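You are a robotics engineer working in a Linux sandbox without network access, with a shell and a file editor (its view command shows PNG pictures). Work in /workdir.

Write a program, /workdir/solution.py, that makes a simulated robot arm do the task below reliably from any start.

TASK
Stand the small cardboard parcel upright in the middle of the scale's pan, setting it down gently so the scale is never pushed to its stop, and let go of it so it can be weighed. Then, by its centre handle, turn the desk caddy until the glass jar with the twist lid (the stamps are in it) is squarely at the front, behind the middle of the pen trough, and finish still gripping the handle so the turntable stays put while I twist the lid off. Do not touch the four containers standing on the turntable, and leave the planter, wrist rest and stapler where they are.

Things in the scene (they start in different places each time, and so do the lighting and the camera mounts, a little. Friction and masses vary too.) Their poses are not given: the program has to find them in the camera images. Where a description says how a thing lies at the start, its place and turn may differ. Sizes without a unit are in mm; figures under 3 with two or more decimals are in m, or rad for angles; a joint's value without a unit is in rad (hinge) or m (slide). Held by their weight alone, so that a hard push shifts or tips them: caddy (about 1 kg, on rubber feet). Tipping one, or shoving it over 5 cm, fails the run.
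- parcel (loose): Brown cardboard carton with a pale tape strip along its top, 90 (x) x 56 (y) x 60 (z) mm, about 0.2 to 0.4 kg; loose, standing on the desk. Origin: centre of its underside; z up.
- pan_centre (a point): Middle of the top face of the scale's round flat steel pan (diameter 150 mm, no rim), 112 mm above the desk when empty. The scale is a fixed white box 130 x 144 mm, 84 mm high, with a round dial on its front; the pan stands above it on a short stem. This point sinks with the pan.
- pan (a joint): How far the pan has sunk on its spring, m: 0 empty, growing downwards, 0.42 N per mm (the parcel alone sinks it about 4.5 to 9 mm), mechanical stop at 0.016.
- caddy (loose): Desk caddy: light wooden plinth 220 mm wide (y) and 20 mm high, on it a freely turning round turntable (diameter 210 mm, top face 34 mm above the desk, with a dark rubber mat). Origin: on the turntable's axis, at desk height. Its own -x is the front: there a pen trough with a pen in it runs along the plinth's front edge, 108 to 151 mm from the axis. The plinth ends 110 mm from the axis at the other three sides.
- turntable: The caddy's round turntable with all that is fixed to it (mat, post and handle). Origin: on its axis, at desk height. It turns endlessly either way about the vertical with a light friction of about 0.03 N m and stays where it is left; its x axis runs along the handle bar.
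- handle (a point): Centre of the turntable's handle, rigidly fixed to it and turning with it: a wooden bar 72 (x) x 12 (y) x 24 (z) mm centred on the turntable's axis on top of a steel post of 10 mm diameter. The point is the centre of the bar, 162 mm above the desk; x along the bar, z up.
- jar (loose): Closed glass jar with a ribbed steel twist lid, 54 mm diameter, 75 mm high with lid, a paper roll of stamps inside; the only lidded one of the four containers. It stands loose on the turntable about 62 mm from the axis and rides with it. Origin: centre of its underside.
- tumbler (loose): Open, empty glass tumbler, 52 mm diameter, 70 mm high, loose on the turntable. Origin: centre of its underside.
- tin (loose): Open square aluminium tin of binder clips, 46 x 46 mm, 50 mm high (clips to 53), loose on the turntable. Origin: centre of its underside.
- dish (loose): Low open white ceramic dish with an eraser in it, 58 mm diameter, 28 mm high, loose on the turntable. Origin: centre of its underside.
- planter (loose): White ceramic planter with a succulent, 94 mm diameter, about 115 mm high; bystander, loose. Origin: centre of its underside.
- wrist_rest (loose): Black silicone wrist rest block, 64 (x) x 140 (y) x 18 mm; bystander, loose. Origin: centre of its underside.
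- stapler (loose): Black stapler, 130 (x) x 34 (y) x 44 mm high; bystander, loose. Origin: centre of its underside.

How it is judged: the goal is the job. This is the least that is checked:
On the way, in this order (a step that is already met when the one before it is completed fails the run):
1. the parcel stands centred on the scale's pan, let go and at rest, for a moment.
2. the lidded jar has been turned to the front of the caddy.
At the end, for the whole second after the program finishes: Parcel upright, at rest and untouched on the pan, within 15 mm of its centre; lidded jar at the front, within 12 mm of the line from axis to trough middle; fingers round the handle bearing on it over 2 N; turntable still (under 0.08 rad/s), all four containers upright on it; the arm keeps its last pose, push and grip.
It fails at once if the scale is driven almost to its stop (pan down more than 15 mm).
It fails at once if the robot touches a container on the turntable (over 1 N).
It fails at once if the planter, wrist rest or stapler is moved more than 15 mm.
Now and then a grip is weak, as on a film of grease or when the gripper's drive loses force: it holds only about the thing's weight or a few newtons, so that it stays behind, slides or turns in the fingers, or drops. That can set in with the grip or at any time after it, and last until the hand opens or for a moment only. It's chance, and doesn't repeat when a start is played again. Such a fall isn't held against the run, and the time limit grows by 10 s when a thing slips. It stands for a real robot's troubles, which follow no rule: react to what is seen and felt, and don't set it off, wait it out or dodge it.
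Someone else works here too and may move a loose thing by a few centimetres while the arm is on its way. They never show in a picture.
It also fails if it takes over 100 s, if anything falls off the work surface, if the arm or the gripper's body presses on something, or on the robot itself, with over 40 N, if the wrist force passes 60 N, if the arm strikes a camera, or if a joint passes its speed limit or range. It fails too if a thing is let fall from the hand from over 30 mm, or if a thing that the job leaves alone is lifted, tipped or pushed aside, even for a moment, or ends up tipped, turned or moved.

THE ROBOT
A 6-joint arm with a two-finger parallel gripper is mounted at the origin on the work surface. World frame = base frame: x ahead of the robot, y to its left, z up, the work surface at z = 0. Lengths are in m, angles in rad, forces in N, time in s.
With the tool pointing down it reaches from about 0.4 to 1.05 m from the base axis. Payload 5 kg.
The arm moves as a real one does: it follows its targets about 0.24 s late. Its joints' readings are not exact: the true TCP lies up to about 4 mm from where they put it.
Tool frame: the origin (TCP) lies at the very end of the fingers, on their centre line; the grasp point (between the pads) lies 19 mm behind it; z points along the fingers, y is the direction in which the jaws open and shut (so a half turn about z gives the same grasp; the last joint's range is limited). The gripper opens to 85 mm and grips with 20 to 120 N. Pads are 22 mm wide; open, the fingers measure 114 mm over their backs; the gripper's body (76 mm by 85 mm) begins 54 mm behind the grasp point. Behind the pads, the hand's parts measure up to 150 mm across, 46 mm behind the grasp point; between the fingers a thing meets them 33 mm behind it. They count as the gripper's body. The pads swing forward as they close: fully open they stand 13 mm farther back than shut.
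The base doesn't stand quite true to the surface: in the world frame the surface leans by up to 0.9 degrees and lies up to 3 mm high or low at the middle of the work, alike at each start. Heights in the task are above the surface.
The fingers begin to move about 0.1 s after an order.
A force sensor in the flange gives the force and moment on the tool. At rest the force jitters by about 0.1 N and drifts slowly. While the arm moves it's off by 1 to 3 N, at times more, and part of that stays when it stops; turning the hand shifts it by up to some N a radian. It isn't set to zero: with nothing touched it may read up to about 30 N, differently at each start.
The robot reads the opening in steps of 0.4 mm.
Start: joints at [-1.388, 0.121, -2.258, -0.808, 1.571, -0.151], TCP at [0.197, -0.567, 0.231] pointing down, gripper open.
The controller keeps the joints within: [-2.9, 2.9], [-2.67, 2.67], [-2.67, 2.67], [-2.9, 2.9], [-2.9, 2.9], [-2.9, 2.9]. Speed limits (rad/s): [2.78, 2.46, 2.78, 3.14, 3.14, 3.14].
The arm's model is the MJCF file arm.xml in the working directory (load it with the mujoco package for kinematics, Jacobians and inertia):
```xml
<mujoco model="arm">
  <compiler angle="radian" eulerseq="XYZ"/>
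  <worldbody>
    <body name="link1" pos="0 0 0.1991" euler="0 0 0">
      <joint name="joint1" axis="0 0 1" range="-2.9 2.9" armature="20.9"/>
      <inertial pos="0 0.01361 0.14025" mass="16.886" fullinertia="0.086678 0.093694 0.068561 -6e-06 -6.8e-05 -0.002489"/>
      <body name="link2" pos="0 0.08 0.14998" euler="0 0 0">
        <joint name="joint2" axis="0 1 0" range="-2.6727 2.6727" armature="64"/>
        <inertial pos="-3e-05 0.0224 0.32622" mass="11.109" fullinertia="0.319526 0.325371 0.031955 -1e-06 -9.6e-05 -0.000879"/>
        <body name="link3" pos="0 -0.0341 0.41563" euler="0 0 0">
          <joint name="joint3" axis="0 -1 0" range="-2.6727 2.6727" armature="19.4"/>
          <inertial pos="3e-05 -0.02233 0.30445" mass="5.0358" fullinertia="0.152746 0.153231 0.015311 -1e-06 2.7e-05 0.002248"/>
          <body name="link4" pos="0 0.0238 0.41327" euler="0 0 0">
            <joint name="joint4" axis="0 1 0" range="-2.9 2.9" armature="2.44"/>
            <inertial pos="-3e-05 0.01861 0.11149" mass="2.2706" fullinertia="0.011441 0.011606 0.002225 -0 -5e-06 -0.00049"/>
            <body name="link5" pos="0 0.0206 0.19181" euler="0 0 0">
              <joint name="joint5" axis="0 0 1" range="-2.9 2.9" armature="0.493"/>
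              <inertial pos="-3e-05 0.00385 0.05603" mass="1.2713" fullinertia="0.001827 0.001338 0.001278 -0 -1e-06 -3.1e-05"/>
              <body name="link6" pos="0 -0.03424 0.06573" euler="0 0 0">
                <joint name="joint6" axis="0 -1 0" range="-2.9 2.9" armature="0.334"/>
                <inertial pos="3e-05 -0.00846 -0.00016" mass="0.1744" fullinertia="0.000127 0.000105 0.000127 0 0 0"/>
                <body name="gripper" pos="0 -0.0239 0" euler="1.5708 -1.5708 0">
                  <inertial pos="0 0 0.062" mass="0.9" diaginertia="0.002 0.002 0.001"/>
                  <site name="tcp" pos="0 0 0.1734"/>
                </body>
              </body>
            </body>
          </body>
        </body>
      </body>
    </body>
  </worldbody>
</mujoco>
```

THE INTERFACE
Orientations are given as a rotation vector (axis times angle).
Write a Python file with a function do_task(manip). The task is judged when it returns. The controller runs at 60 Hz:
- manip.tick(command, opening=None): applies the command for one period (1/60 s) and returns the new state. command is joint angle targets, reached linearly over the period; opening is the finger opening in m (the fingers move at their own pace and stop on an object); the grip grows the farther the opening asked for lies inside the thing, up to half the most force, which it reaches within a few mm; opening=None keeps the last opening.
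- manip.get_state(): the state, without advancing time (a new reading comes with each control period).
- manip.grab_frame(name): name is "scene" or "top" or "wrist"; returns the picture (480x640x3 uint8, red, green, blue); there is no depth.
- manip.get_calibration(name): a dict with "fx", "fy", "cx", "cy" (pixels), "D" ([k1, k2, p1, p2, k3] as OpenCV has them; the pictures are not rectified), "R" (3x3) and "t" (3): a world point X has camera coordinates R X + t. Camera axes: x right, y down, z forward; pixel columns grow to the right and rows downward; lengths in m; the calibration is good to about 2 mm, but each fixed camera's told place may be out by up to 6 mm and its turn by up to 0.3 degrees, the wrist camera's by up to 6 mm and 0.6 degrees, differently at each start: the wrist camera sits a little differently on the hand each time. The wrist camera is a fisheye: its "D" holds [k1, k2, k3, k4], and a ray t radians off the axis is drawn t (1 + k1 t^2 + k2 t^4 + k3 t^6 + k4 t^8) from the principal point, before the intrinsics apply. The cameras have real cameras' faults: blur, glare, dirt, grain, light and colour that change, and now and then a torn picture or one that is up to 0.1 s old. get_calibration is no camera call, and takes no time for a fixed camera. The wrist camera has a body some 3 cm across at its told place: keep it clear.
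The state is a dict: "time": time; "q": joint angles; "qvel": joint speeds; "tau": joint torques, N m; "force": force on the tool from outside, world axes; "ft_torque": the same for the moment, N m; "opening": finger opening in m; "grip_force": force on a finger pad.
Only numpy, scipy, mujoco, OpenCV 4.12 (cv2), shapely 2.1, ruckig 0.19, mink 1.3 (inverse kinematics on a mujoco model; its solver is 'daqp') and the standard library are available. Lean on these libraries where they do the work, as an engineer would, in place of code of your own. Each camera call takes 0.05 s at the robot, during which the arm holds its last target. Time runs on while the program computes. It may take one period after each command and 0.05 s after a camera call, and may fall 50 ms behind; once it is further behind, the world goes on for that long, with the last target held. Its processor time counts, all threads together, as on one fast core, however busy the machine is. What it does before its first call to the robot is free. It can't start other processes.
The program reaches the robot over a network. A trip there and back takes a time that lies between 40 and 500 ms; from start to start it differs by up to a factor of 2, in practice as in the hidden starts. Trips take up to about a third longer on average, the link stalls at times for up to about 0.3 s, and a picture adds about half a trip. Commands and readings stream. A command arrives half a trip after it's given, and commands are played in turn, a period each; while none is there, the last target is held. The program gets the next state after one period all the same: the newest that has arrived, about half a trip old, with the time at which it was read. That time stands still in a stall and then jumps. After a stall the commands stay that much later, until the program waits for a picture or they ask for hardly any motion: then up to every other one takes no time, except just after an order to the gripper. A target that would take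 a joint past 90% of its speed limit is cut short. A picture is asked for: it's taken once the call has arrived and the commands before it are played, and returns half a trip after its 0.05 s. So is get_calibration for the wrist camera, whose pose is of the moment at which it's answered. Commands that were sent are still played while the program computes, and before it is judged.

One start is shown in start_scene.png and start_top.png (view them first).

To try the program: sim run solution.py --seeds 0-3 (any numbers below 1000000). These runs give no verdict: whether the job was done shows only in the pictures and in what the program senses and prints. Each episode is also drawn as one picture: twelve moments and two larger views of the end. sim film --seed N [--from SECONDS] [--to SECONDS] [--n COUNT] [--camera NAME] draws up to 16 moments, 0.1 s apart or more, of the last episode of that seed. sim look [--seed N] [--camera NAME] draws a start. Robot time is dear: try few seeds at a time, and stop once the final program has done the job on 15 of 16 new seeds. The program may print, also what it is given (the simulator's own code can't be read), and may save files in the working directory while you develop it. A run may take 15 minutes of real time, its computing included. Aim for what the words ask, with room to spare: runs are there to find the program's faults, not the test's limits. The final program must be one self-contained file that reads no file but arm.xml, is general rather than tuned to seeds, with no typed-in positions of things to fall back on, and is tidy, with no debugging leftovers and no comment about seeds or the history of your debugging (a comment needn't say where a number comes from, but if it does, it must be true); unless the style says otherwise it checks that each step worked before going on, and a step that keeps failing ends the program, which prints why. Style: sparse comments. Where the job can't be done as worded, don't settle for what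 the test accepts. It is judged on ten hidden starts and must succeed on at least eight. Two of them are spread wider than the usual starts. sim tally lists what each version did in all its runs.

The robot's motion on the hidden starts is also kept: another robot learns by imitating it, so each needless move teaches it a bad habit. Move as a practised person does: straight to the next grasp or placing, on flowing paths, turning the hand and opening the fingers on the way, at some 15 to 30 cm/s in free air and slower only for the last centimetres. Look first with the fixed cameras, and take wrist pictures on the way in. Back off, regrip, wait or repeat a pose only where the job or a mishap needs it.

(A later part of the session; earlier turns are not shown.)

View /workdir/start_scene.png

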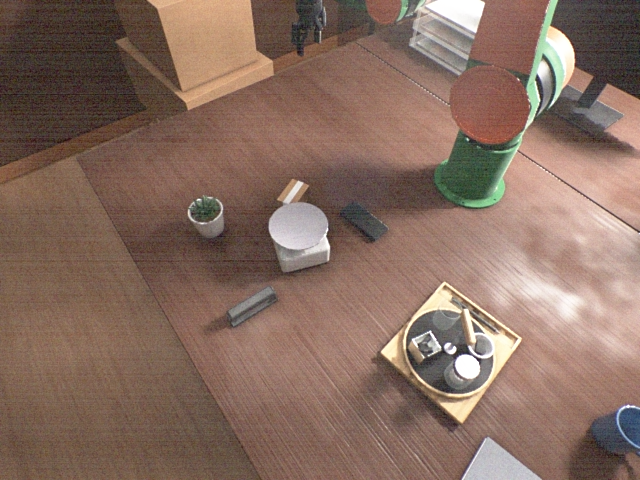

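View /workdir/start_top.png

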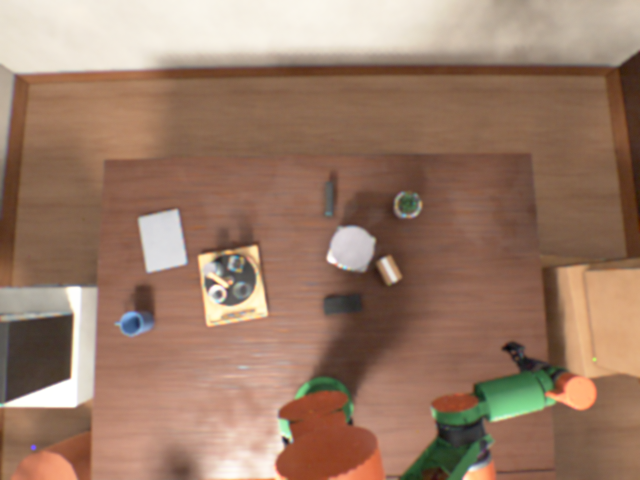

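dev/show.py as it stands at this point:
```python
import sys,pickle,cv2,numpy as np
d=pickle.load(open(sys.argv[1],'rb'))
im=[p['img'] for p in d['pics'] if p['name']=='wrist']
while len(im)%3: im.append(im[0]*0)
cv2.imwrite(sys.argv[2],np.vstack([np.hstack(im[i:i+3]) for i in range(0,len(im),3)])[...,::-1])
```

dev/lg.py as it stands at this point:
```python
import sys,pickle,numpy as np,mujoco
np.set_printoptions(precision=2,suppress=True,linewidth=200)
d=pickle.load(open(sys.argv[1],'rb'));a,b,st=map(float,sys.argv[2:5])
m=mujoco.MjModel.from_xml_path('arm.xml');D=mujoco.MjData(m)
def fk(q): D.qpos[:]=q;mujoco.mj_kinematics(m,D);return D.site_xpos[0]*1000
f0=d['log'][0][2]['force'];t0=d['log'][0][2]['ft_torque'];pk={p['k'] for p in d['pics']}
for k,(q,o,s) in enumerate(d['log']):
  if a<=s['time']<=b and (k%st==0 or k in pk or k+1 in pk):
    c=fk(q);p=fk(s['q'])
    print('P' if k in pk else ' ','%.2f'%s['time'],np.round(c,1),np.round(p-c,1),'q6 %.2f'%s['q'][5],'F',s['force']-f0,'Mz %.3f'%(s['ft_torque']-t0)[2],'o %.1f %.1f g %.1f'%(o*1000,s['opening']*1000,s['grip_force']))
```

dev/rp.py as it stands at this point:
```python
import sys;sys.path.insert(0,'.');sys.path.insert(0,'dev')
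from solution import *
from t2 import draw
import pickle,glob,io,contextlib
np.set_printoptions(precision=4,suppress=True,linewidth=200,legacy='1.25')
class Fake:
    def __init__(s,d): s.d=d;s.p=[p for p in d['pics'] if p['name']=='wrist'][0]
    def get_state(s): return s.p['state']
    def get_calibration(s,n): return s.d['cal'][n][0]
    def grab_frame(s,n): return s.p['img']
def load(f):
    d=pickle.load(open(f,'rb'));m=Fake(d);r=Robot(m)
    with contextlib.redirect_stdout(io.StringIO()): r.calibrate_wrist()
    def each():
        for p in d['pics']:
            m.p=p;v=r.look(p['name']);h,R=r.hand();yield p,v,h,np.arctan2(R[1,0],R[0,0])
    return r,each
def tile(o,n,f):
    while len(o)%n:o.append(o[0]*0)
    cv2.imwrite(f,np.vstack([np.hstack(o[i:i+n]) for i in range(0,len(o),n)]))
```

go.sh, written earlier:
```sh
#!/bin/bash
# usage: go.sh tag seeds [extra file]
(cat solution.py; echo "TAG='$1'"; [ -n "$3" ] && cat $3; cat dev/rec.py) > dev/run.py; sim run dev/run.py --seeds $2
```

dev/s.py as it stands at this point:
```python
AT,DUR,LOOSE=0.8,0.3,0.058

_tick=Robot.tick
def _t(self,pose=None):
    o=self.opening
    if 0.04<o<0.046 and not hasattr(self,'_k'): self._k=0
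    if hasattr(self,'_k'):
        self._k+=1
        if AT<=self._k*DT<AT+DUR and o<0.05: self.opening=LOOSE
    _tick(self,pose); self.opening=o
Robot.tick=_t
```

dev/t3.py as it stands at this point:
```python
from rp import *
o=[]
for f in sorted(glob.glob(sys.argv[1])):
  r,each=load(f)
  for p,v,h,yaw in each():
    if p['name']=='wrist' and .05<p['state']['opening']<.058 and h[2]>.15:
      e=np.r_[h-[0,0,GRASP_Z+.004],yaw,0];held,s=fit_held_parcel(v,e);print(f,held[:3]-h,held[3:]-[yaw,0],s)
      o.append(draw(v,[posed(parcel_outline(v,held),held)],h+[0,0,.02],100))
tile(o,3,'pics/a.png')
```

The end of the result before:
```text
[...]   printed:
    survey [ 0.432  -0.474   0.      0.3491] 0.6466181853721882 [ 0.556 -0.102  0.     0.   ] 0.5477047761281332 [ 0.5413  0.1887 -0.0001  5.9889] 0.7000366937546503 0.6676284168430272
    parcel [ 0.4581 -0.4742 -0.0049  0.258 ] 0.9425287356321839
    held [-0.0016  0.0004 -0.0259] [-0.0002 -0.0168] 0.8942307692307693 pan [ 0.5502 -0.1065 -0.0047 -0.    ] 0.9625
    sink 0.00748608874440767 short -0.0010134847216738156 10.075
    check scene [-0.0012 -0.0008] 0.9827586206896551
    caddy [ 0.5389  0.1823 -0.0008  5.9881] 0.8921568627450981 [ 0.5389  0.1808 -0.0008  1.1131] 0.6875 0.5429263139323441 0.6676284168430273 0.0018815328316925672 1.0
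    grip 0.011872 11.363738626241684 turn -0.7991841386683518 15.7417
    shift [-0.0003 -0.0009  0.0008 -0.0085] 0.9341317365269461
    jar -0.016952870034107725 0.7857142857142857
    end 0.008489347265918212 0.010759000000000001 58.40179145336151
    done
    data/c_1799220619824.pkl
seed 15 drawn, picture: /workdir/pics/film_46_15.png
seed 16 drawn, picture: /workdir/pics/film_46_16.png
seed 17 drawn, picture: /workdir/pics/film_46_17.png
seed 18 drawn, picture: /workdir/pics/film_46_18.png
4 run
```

```bash
cd /workdir; (echo "AT,DUR,LOOSE=0.8,0.3,0.058"; cat dev/slip.py; cat <<'E'
_s=Job.sight_parcel
def _sp(self):
    global nearest_yaw
    n=nearest_yaw
    if self.lie is ON_END: nearest_yaw=lambda xy,y,c:(lambda r:r+np.pi*np.sign(wrist_angle(xy,r)))(n(xy,y,c))
    r=_s(self); nearest_yaw=n; return r
Job.sight_parcel=_sp
E
) > dev/s2.py; dev/go.sh s 14 dev/s2.py | grep -v "fallen\|mount\|pans" | cut -c1-150; f=$(ls -t data/s_* | head -1); python dev/show.py $f pics/b.png; python - <<'E'
import pickle,cv2,numpy as np
d=pickle.load(open('data/c_1799220622904.pkl','rb'));cv2.imwrite('pics/a.png',np.hstack([p['img'] for p in d['pics'][1:3]])[...,::-1])
E
python dev/lg.py data/c_1799220619824.pkl 0 40 1 | python -c "
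import sys,re,numpy as np
L=sys.stdin.read().splitlines();F=[np.linalg.norm([float(x) for x in re.search(r'F \[(.*?)\]',l).group(1).split()]) for l in L]
k=int(np.argmax(F));print('\n'.join(L[k-50:k+25:4]))"
```

View /workdir/pics/a.png

View /workdir/pics/b.png

```text
seed 14: ran (53.4 s, 1.22 s of it while the program computed)
  peaks (forces smoothed over 0.04 s; joint_speed as a share of its limit): {'wrist_N': 13.52, 'joint_speed': 0.53}
  printed:
    survey [ 0.46   -0.45    0.      1.5708] 0.7013285406704607 [ 0.58  -0.114  0.     0.   ] 0.5568578402201335 [0.6285 0.2073 0.0001 0.2496] 0.69354
    parcel [ 0.4581 -0.4674 -0.0062  1.5677] 0.9137931034482759
    the parcel slipped out of the fingers
    parcel [ 0.4187 -0.3541 -0.0049  1.5553] 0.9262295081967213
    parcel [ 0.3326 -0.508  -0.0041  0.4287] 0.9016393442622951
    parcel [ 0.3294 -0.5129 -0.0068  0.4374] 0.9444444444444444
    tape face 0.6841597144677458
    parcel [ 0.3269 -0.5157 -0.0058  0.4205] 0.9252873563218391
    held [ 0.0001  0.0001 -0.0231] [ 0.0015 -0.007 ] 0.9108910891089109 pan [ 0.5793 -0.1274 -0.0057 -0.    ] 0.9459459459459459
    sink 0.008 short -0.0022033866106336234 43.3333
    sink 0.008 short -0.00033880614457319075 44.0833
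    check scene [-0.0001 -0.0007] 0.9655172413793104
    caddy [ 0.6301  0.2018 -0.0013  0.2521] 0.9507389162561576 [ 0.6304  0.2004 -0.0013  0.6762] 0.875 0.28061420974996965 0.5069328944607622 -0.01869
    grip 0.011872 10.932155102491379 turn -0.7544335827414419 49.7333
    shift [ 0.0003 -0.0007  0.0015 -0.0079] 0.9554140127388535
    jar 0.0 0.0
    end -0.00785796912380965 0.011130000000000001 58.4267395734787
    done
    data/s_1799220871052.pkl
seed 14 drawn, picture: /workdir/pics/film_47_14.png
1 run
  15.03 [538.9 180.8 146.6] [ 0.7  1.2 27.8] q6 -0.96 F [ 2.56 -4.53 -1.3 ] Mz 0.462 o 24.0 24.1 g 0.0
  15.06 [538.9 180.8 146.2] [ 0.4  0.9 24.2] q6 -0.96 F [ 4.01 -5.16  0.62] Mz 0.463 o 24.0 24.1 g 0.0
  15.14 [538.9 180.8 146.2] [-0.5  0.3 14.7] q6 -0.96 F [ 3.72 -3.36 -0.55] Mz 0.447 o 24.0 24.1 g 0.0
  15.22 [538.9 180.8 146.2] [-0.9  0.   8.3] q6 -0.95 F [ 2.95 -4.16 -0.81] Mz 0.471 o 24.0 24.1 g 0.0
  15.29 [538.9 180.8 146.2] [-0.9 -0.   4.4] q6 -0.95 F [ 3.13 -3.39 -0.49] Mz 0.474 o 24.0 24.1 g 0.0
  15.36 [538.9 180.8 146.2] [-0.6  0.   2.7] q6 -0.95 F [ 3.46 -3.86 -0.33] Mz 0.463 o 24.0 24.1 g 0.0
  15.43 [538.9 180.8 146.2] [-0.1  0.1  2.1] q6 -0.95 F [ 2.98 -3.61  0.06] Mz 0.489 o 11.4 24.1 g 0.0
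  15.47 [538.9 180.8 146.2] [0.1 0.1 2.1] q6 -0.95 F [ 2.61 -3.75  0.23] Mz 0.473 o 11.4 24.1 g 0.0
  15.54 [538.9 180.8 146.2] [0.5 0.2 2.3] q6 -0.95 F [ 2.94 -3.63  0.2 ] Mz 0.473 o 11.4 24.1 g 0.0
  15.62 [538.9 180.8 146.2] [0.6 0.2 2.2] q6 -0.95 F [ 2.98 -3.53  0.02] Mz 0.467 o 11.4 24.1 g 0.0
  15.68 [538.9 180.8 146.2] [0.6 0.2 1.9] q6 -0.95 F [ 3.07 -3.58  0.07] Mz 0.456 o 11.4 18.2 g 0.0
  15.72 [538.9 180.8 146.2] [0.5 0.2 1.6] q6 -0.95 F [-5.95 -0.33  9.96] Mz 0.488 o 11.4 12.2 g 5.0
  15.82 [538.9 180.8 148.2] [ 0.6  0.3 -0.5] q6 -0.95 F [-20.95  -2.94  29.49] Mz 0.493 o 11.4 11.9 g 17.5
  15.87 [538.9 180.8 148.2] [ 0.6  0.3 -0.5] q6 -0.95 F [-21.33  -2.94  30.98] Mz 0.461 o 11.4 11.9 g 17.7
  15.96 [538.9 180.8 148.2] [ 0.6  0.3 -0.5] q6 -0.95 F [-21.03  -2.89  30.29] Mz 0.474 o 11.4 11.9 g 17.6
  16.02 [538.9 180.8 148.2] [ 0.6  0.3 -0.5] q6 -0.95 F [-21.04  -2.77  29.65] Mz 0.474 o 11.4 11.9 g 17.6
  16.08 [538.9 180.8 148.2] [ 0.5  0.3 -0.5] q6 -0.95 F [-16.81  -1.97  27.04] Mz 0.491 o 11.4 11.9 g 17.3
  16.17 [538.9 180.8 148.2] [ 0.2  0.3 -0.4] q6 -0.95 F [-4.2   0.24 11.3 ] Mz 0.505 o 11.4 11.9 g 15.9
  16.23 [538.9 180.8 148.2] [ 0.1  0.2 -0.3] q6 -0.94 F [4.   1.68 0.62] Mz 0.507 o 11.4 11.9 g 15.0
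```

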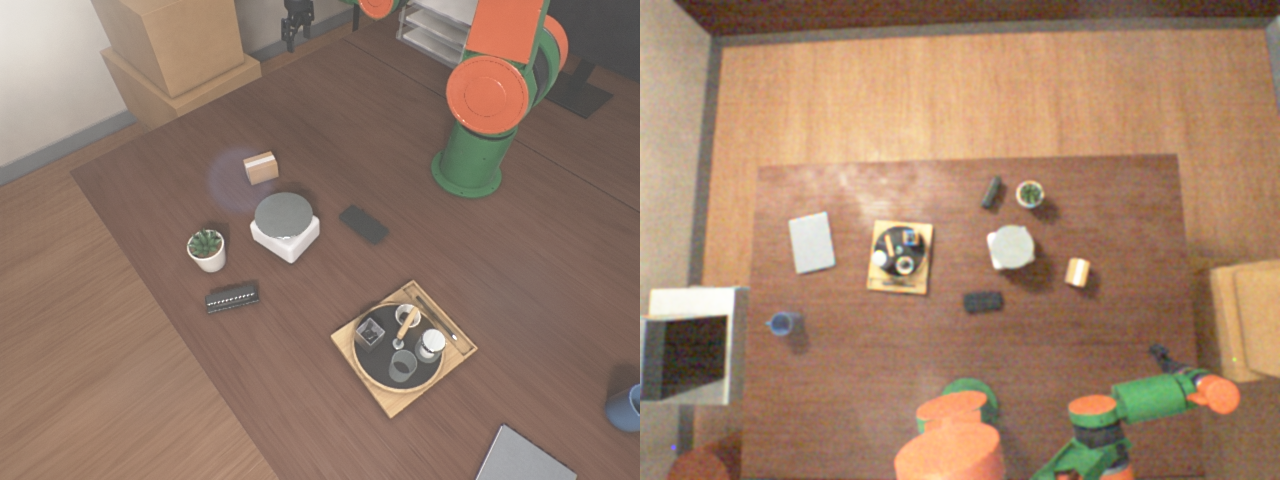

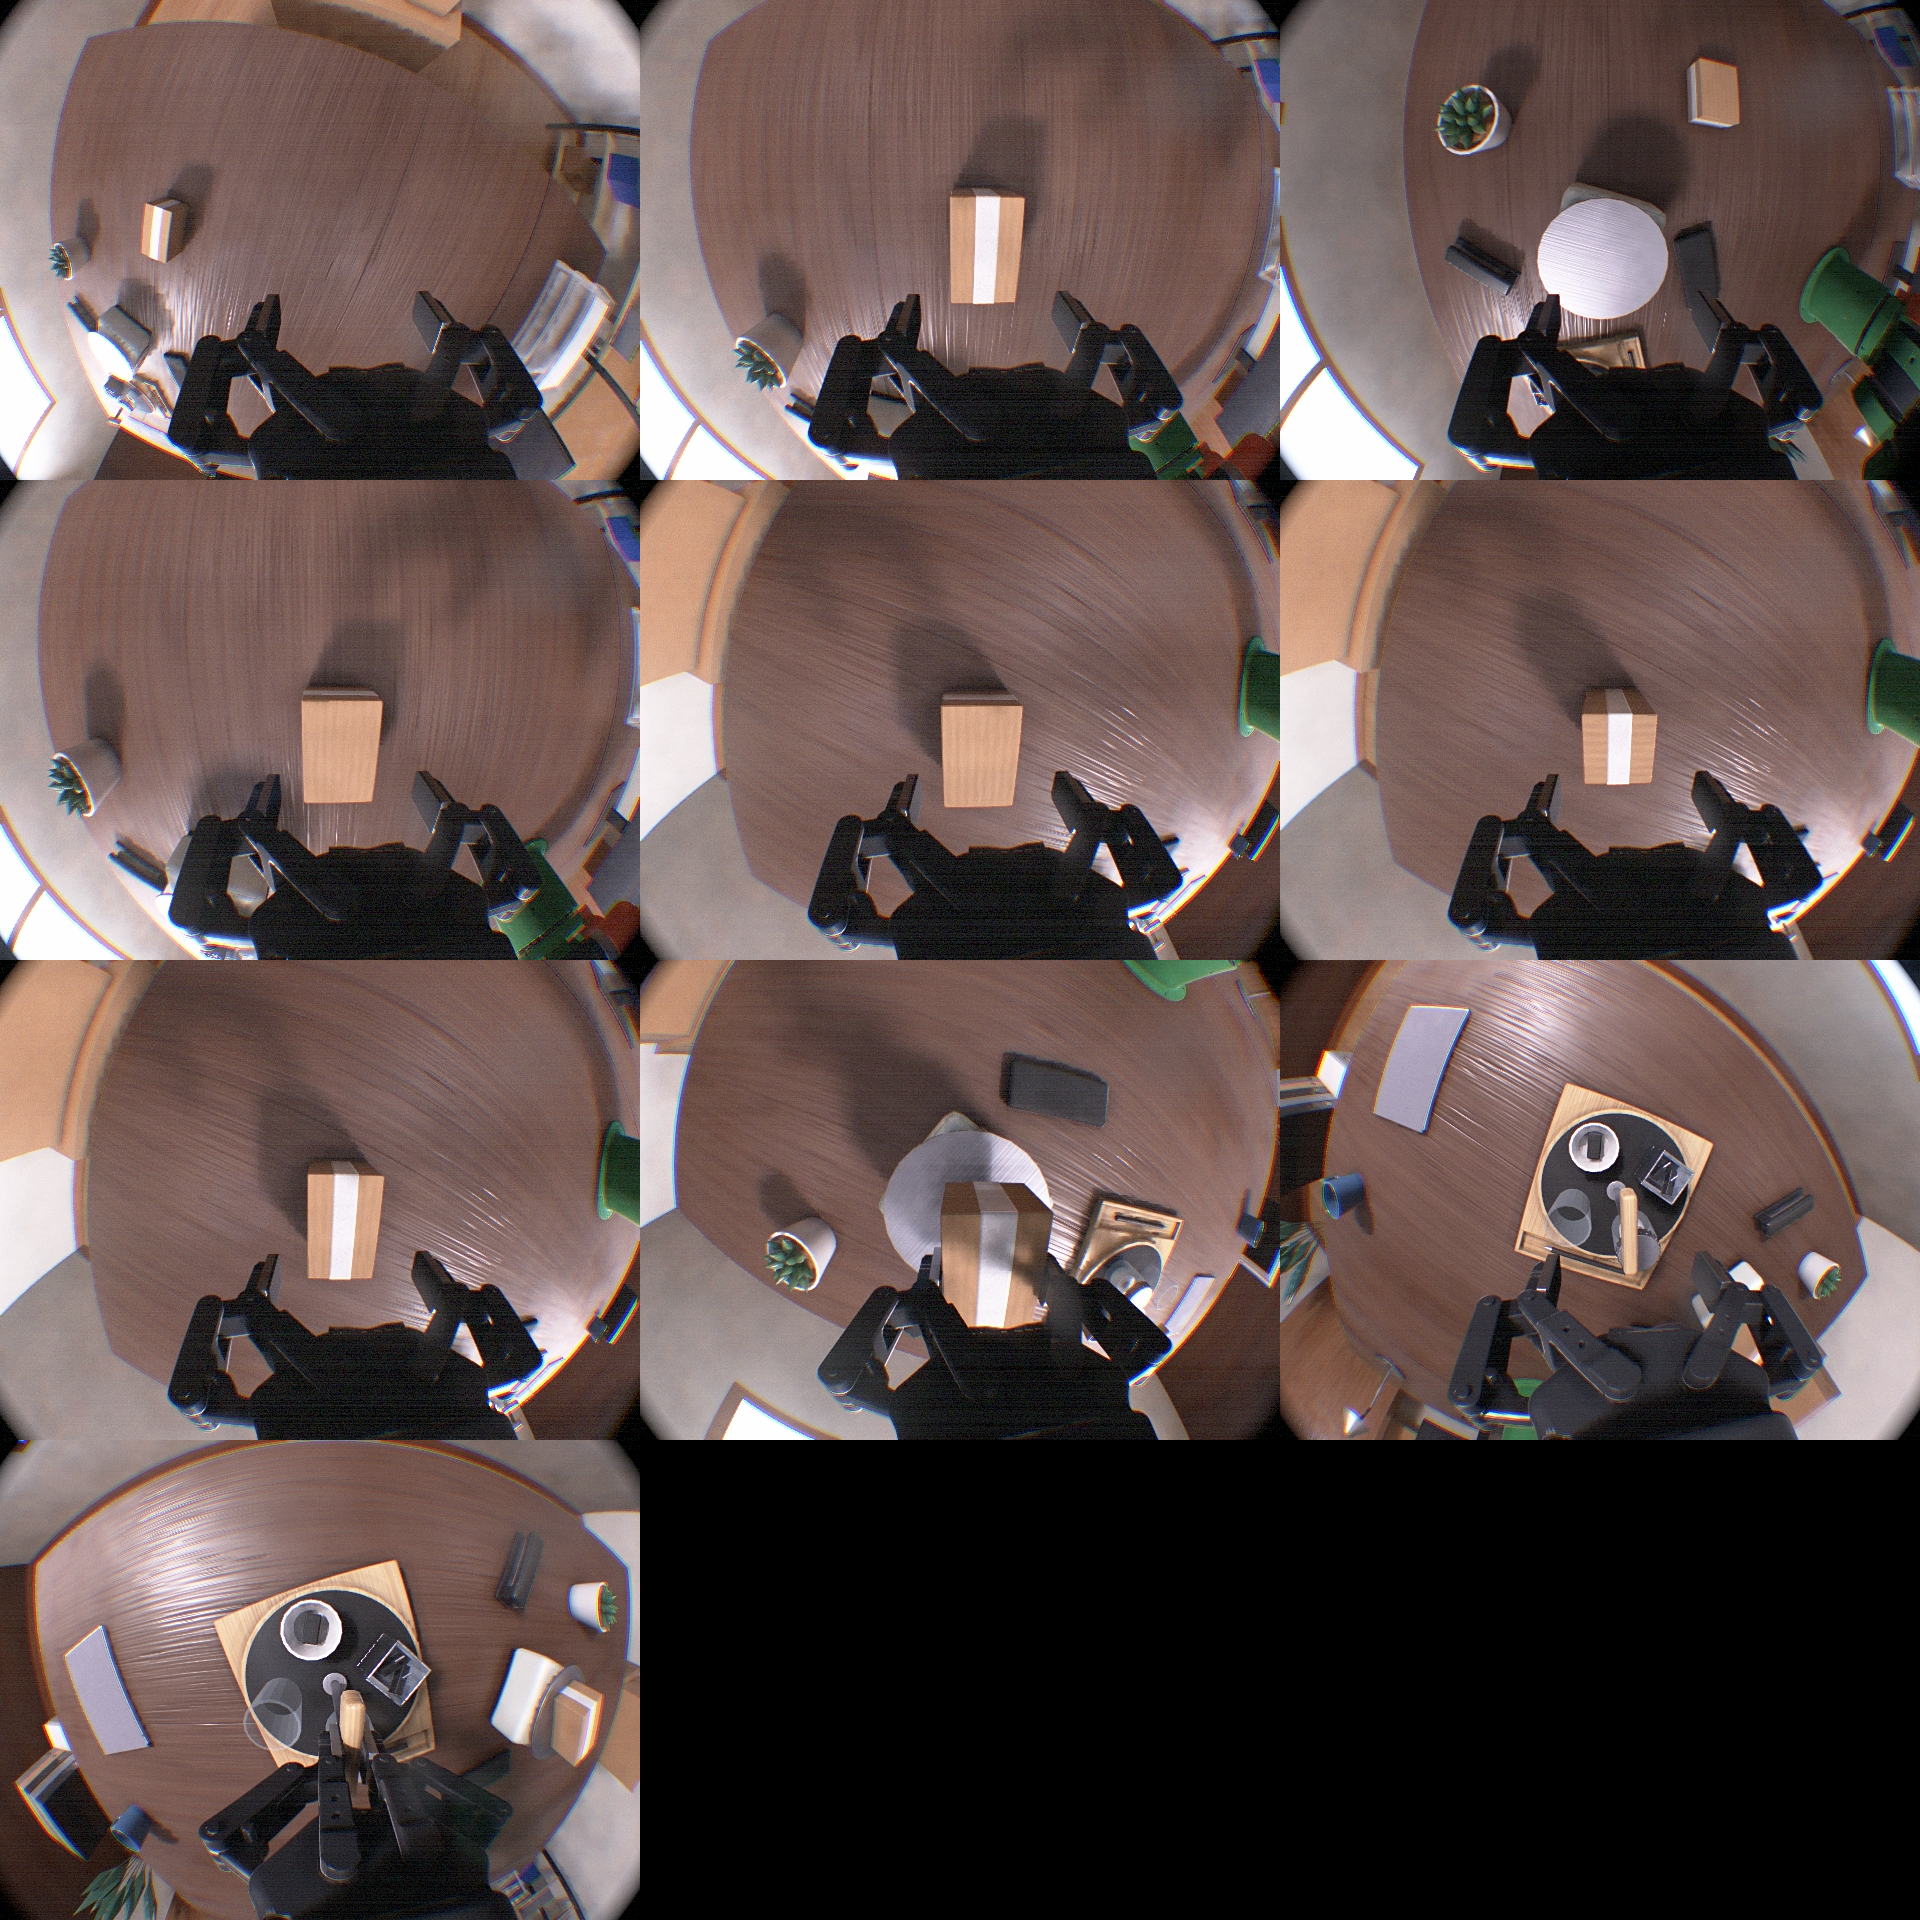

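```bash
cd /workdir; cat > dev/t8.py <<'E'
from rp import *
o=[]
for f in ['data/s_1799220548320.pkl','data/s_1799220871052.pkl','data/s_1799220395381.pkl']:
  r,each=load(f);W=[(p,v,h,yaw) for p,v,h,yaw in each() if p['name']=='wrist']
  for p,v,h,yaw in (W[2],W[4],W[5],W[6],W[7]):
    print(h,yaw); im=v.image[150:330,250:430] if h[2]<.2 else v.image[40:220,370:550]
    o.append(cv2.resize((255*(im/255)**.7).astype('u1')[...,::-1],None,fx=2.2,fy=2.2,interpolation=cv2.INTER_CUBIC))
tile(o,5,'pics/a.png')
E
python dev/t8.py
```

View /workdir/pics/a.png

```text
[ 0.5651 -0.1546  0.2167] -1.5737405371729465
[ 0.328  -0.508   0.0787] -2.7181386644865597
[ 0.3329 -0.5073  0.1105] 0.41626365134011134
[ 0.3297 -0.4967  0.0835] 0.42340248124219393
[ 0.579  -0.1157  0.1623] 0.43212550795102217
[ 0.5652 -0.1544  0.2166] -1.5741892096088566
[ 0.3283 -0.5084  0.0794] -2.7181207167390142
[ 0.3325 -0.5084  0.1115] -2.7107407662108396
[ 0.3306 -0.5143  0.0829] -2.7039460803131052
[ 0.579  -0.1158  0.1623] -2.7227988078673047
[ 0.5872 -0.1179  0.2167] -0.741278719068201
[ 0.3536 -0.4834  0.0774] 0.48035518353239254
[ 0.3501 -0.4865  0.1076] -2.6562358733639053
[ 0.3508 -0.4931  0.0822] -2.676721988274705
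[ 0.5862 -0.1208  0.1622] -2.6919250739385356
```

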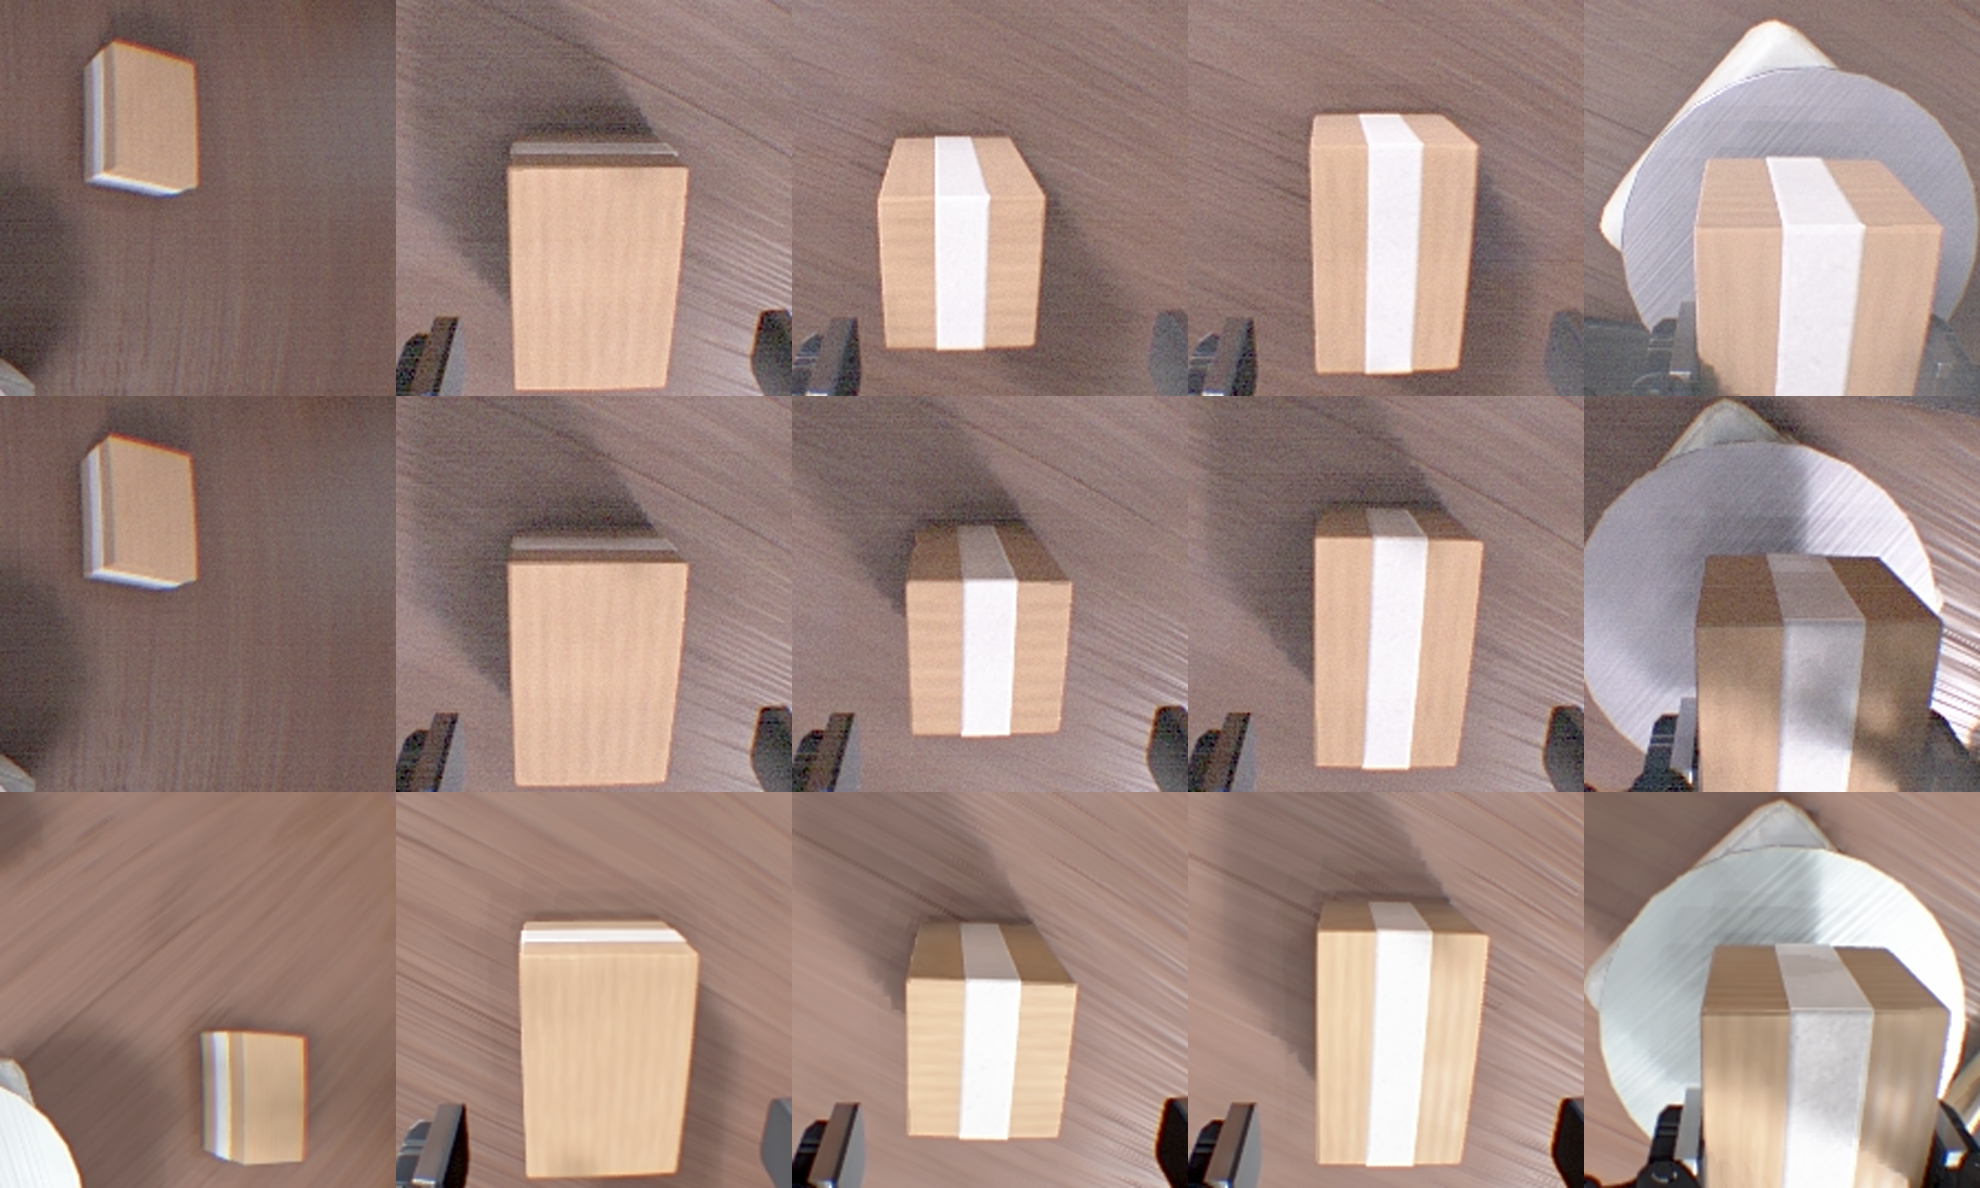

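```bash
cd /workdir; python dev/lg.py data/s_1799220871052.pkl 6.3 8.2 6 | cut -c1-150; sim film --seed 14 --from 6.8 --to 8.3 --n 16 --camera scene
```

```text
  6.35 [ 474.1 -421.   159.7] [-16.6 -45.6 -97.3] q6 0.64 F [-3.    0.69 -4.04] Mz 0.074 o 43.7 54.9 g 63.9
  6.45 [ 483.2 -394.7  162. ] [-24.7 -72.1 -72.6] q6 0.64 F [ 0.48  0.97 -3.4 ] Mz 0.079 o 43.7 54.9 g 63.9
  6.54 [ 492.3 -368.3  162. ] [-31.5 -94.7 -47.5] q6 0.65 F [ 0.08 -0.43 -3.2 ] Mz 0.080 o 43.7 54.9 g 63.9
  6.65 [ 501.4 -341.8  162. ] [ -35.  -108.5  -22. ] q6 0.67 F [ 1.13 -0.28 -1.95] Mz 0.066 o 58.0 54.9 g 64.0
  6.72 [ 510.6 -315.3  162. ] [ -38.8 -121.1   -9.5] q6 0.69 F [-0.98  0.11 -2.37] Mz 0.081 o 58.0 54.9 g 64.0
  6.83 [ 519.7 -288.9  162. ] [ -39.4 -122.6   -0.5] q6 0.72 F [-1.27  0.19 -5.11] Mz 0.062 o 58.0 54.9 g 64.0
  6.93 [ 528.8 -262.4  162. ] [ -40.3 -123.5    1.7] q6 0.76 F [-1.09  0.04 -0.07] Mz 0.074 o 43.7 57.9 g 0.0
  7.04 [ 538.  -235.9  162. ] [ -40.3 -121.4    1.6] q6 0.80 F [-0.33  1.02 -0.59] Mz 0.057 o 43.7 57.9 g 0.0
  7.14 [ 547.1 -209.4  162. ] [ -40.5 -121.6    1.6] q6 0.85 F [1.32 0.65 0.31] Mz 0.043 o 43.7 57.9 g 0.0
  7.25 [ 556.2 -183.   162. ] [ -39.8 -119.5    1.8] q6 0.89 F [ 0.56 -0.58 -0.75] Mz 0.067 o 43.7 47.1 g 0.0
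  7.36 [ 563.1 -163.1  162. ] [ -36.7 -110.7    1.9] q6 0.94 F [-0.2   0.44  0.89] Mz 0.069 o 43.7 43.8 g 0.0
  7.45 [ 565.9 -154.8  162. ] [-31.2 -94.9   2. ] q6 0.98 F [-1.39 -0.23  0.93] Mz 0.052 o 43.7 43.8 g 0.0
  7.56 [ 566.  -154.5  162.1] [-21.5 -66.6   1.8] q6 1.03 F [-0.83 -0.29 -0.33] Mz 0.072 o 85.0 43.8 g 0.0
  7.62 [ 566.  -154.5  166.2] [-15.6 -49.7  -2.2] q6 1.06 F [-1.25  2.11 -0.09] Mz 0.067 o 85.0 43.8 g 0.0
  7.76 [ 566.  -154.5  178.9] [ -6.5 -22.4 -14.9] q6 1.11 F [-0.48  1.18 -0.03] Mz 0.077 o 85.0 43.8 g 0.0
  7.85 [ 566.  -154.5  198.8] [ -3.1 -11.6 -34.8] q6 1.13 F [-0.33  0.8   0.76] Mz 0.040 o 85.0 51.9 g 0.0
  7.95 [ 566.  -154.5  214.2] [ -1.8  -6.  -50.4] q6 1.14 F [ 0.23  0.5  -0.1 ] Mz 0.049 o 85.0 66.4 g 0.0
  8.05 [ 566.  -154.5  219.8] [ -3.   -2.9 -56.2] q6 1.15 F [ 0.32  0.63 -1.09] Mz 0.061 o 85.0 80.1 g 0.0
  8.14 [ 566.  -154.5  220. ] [ -3.5  -1.5 -50.3] q6 1.15 F [ 0.85  1.33 -0.89] Mz 0.075 o 85.0 85.0 g 0.0
picture: /workdir/pics/part_1_14.png
```

View /workdir/pics/part_1_14.png

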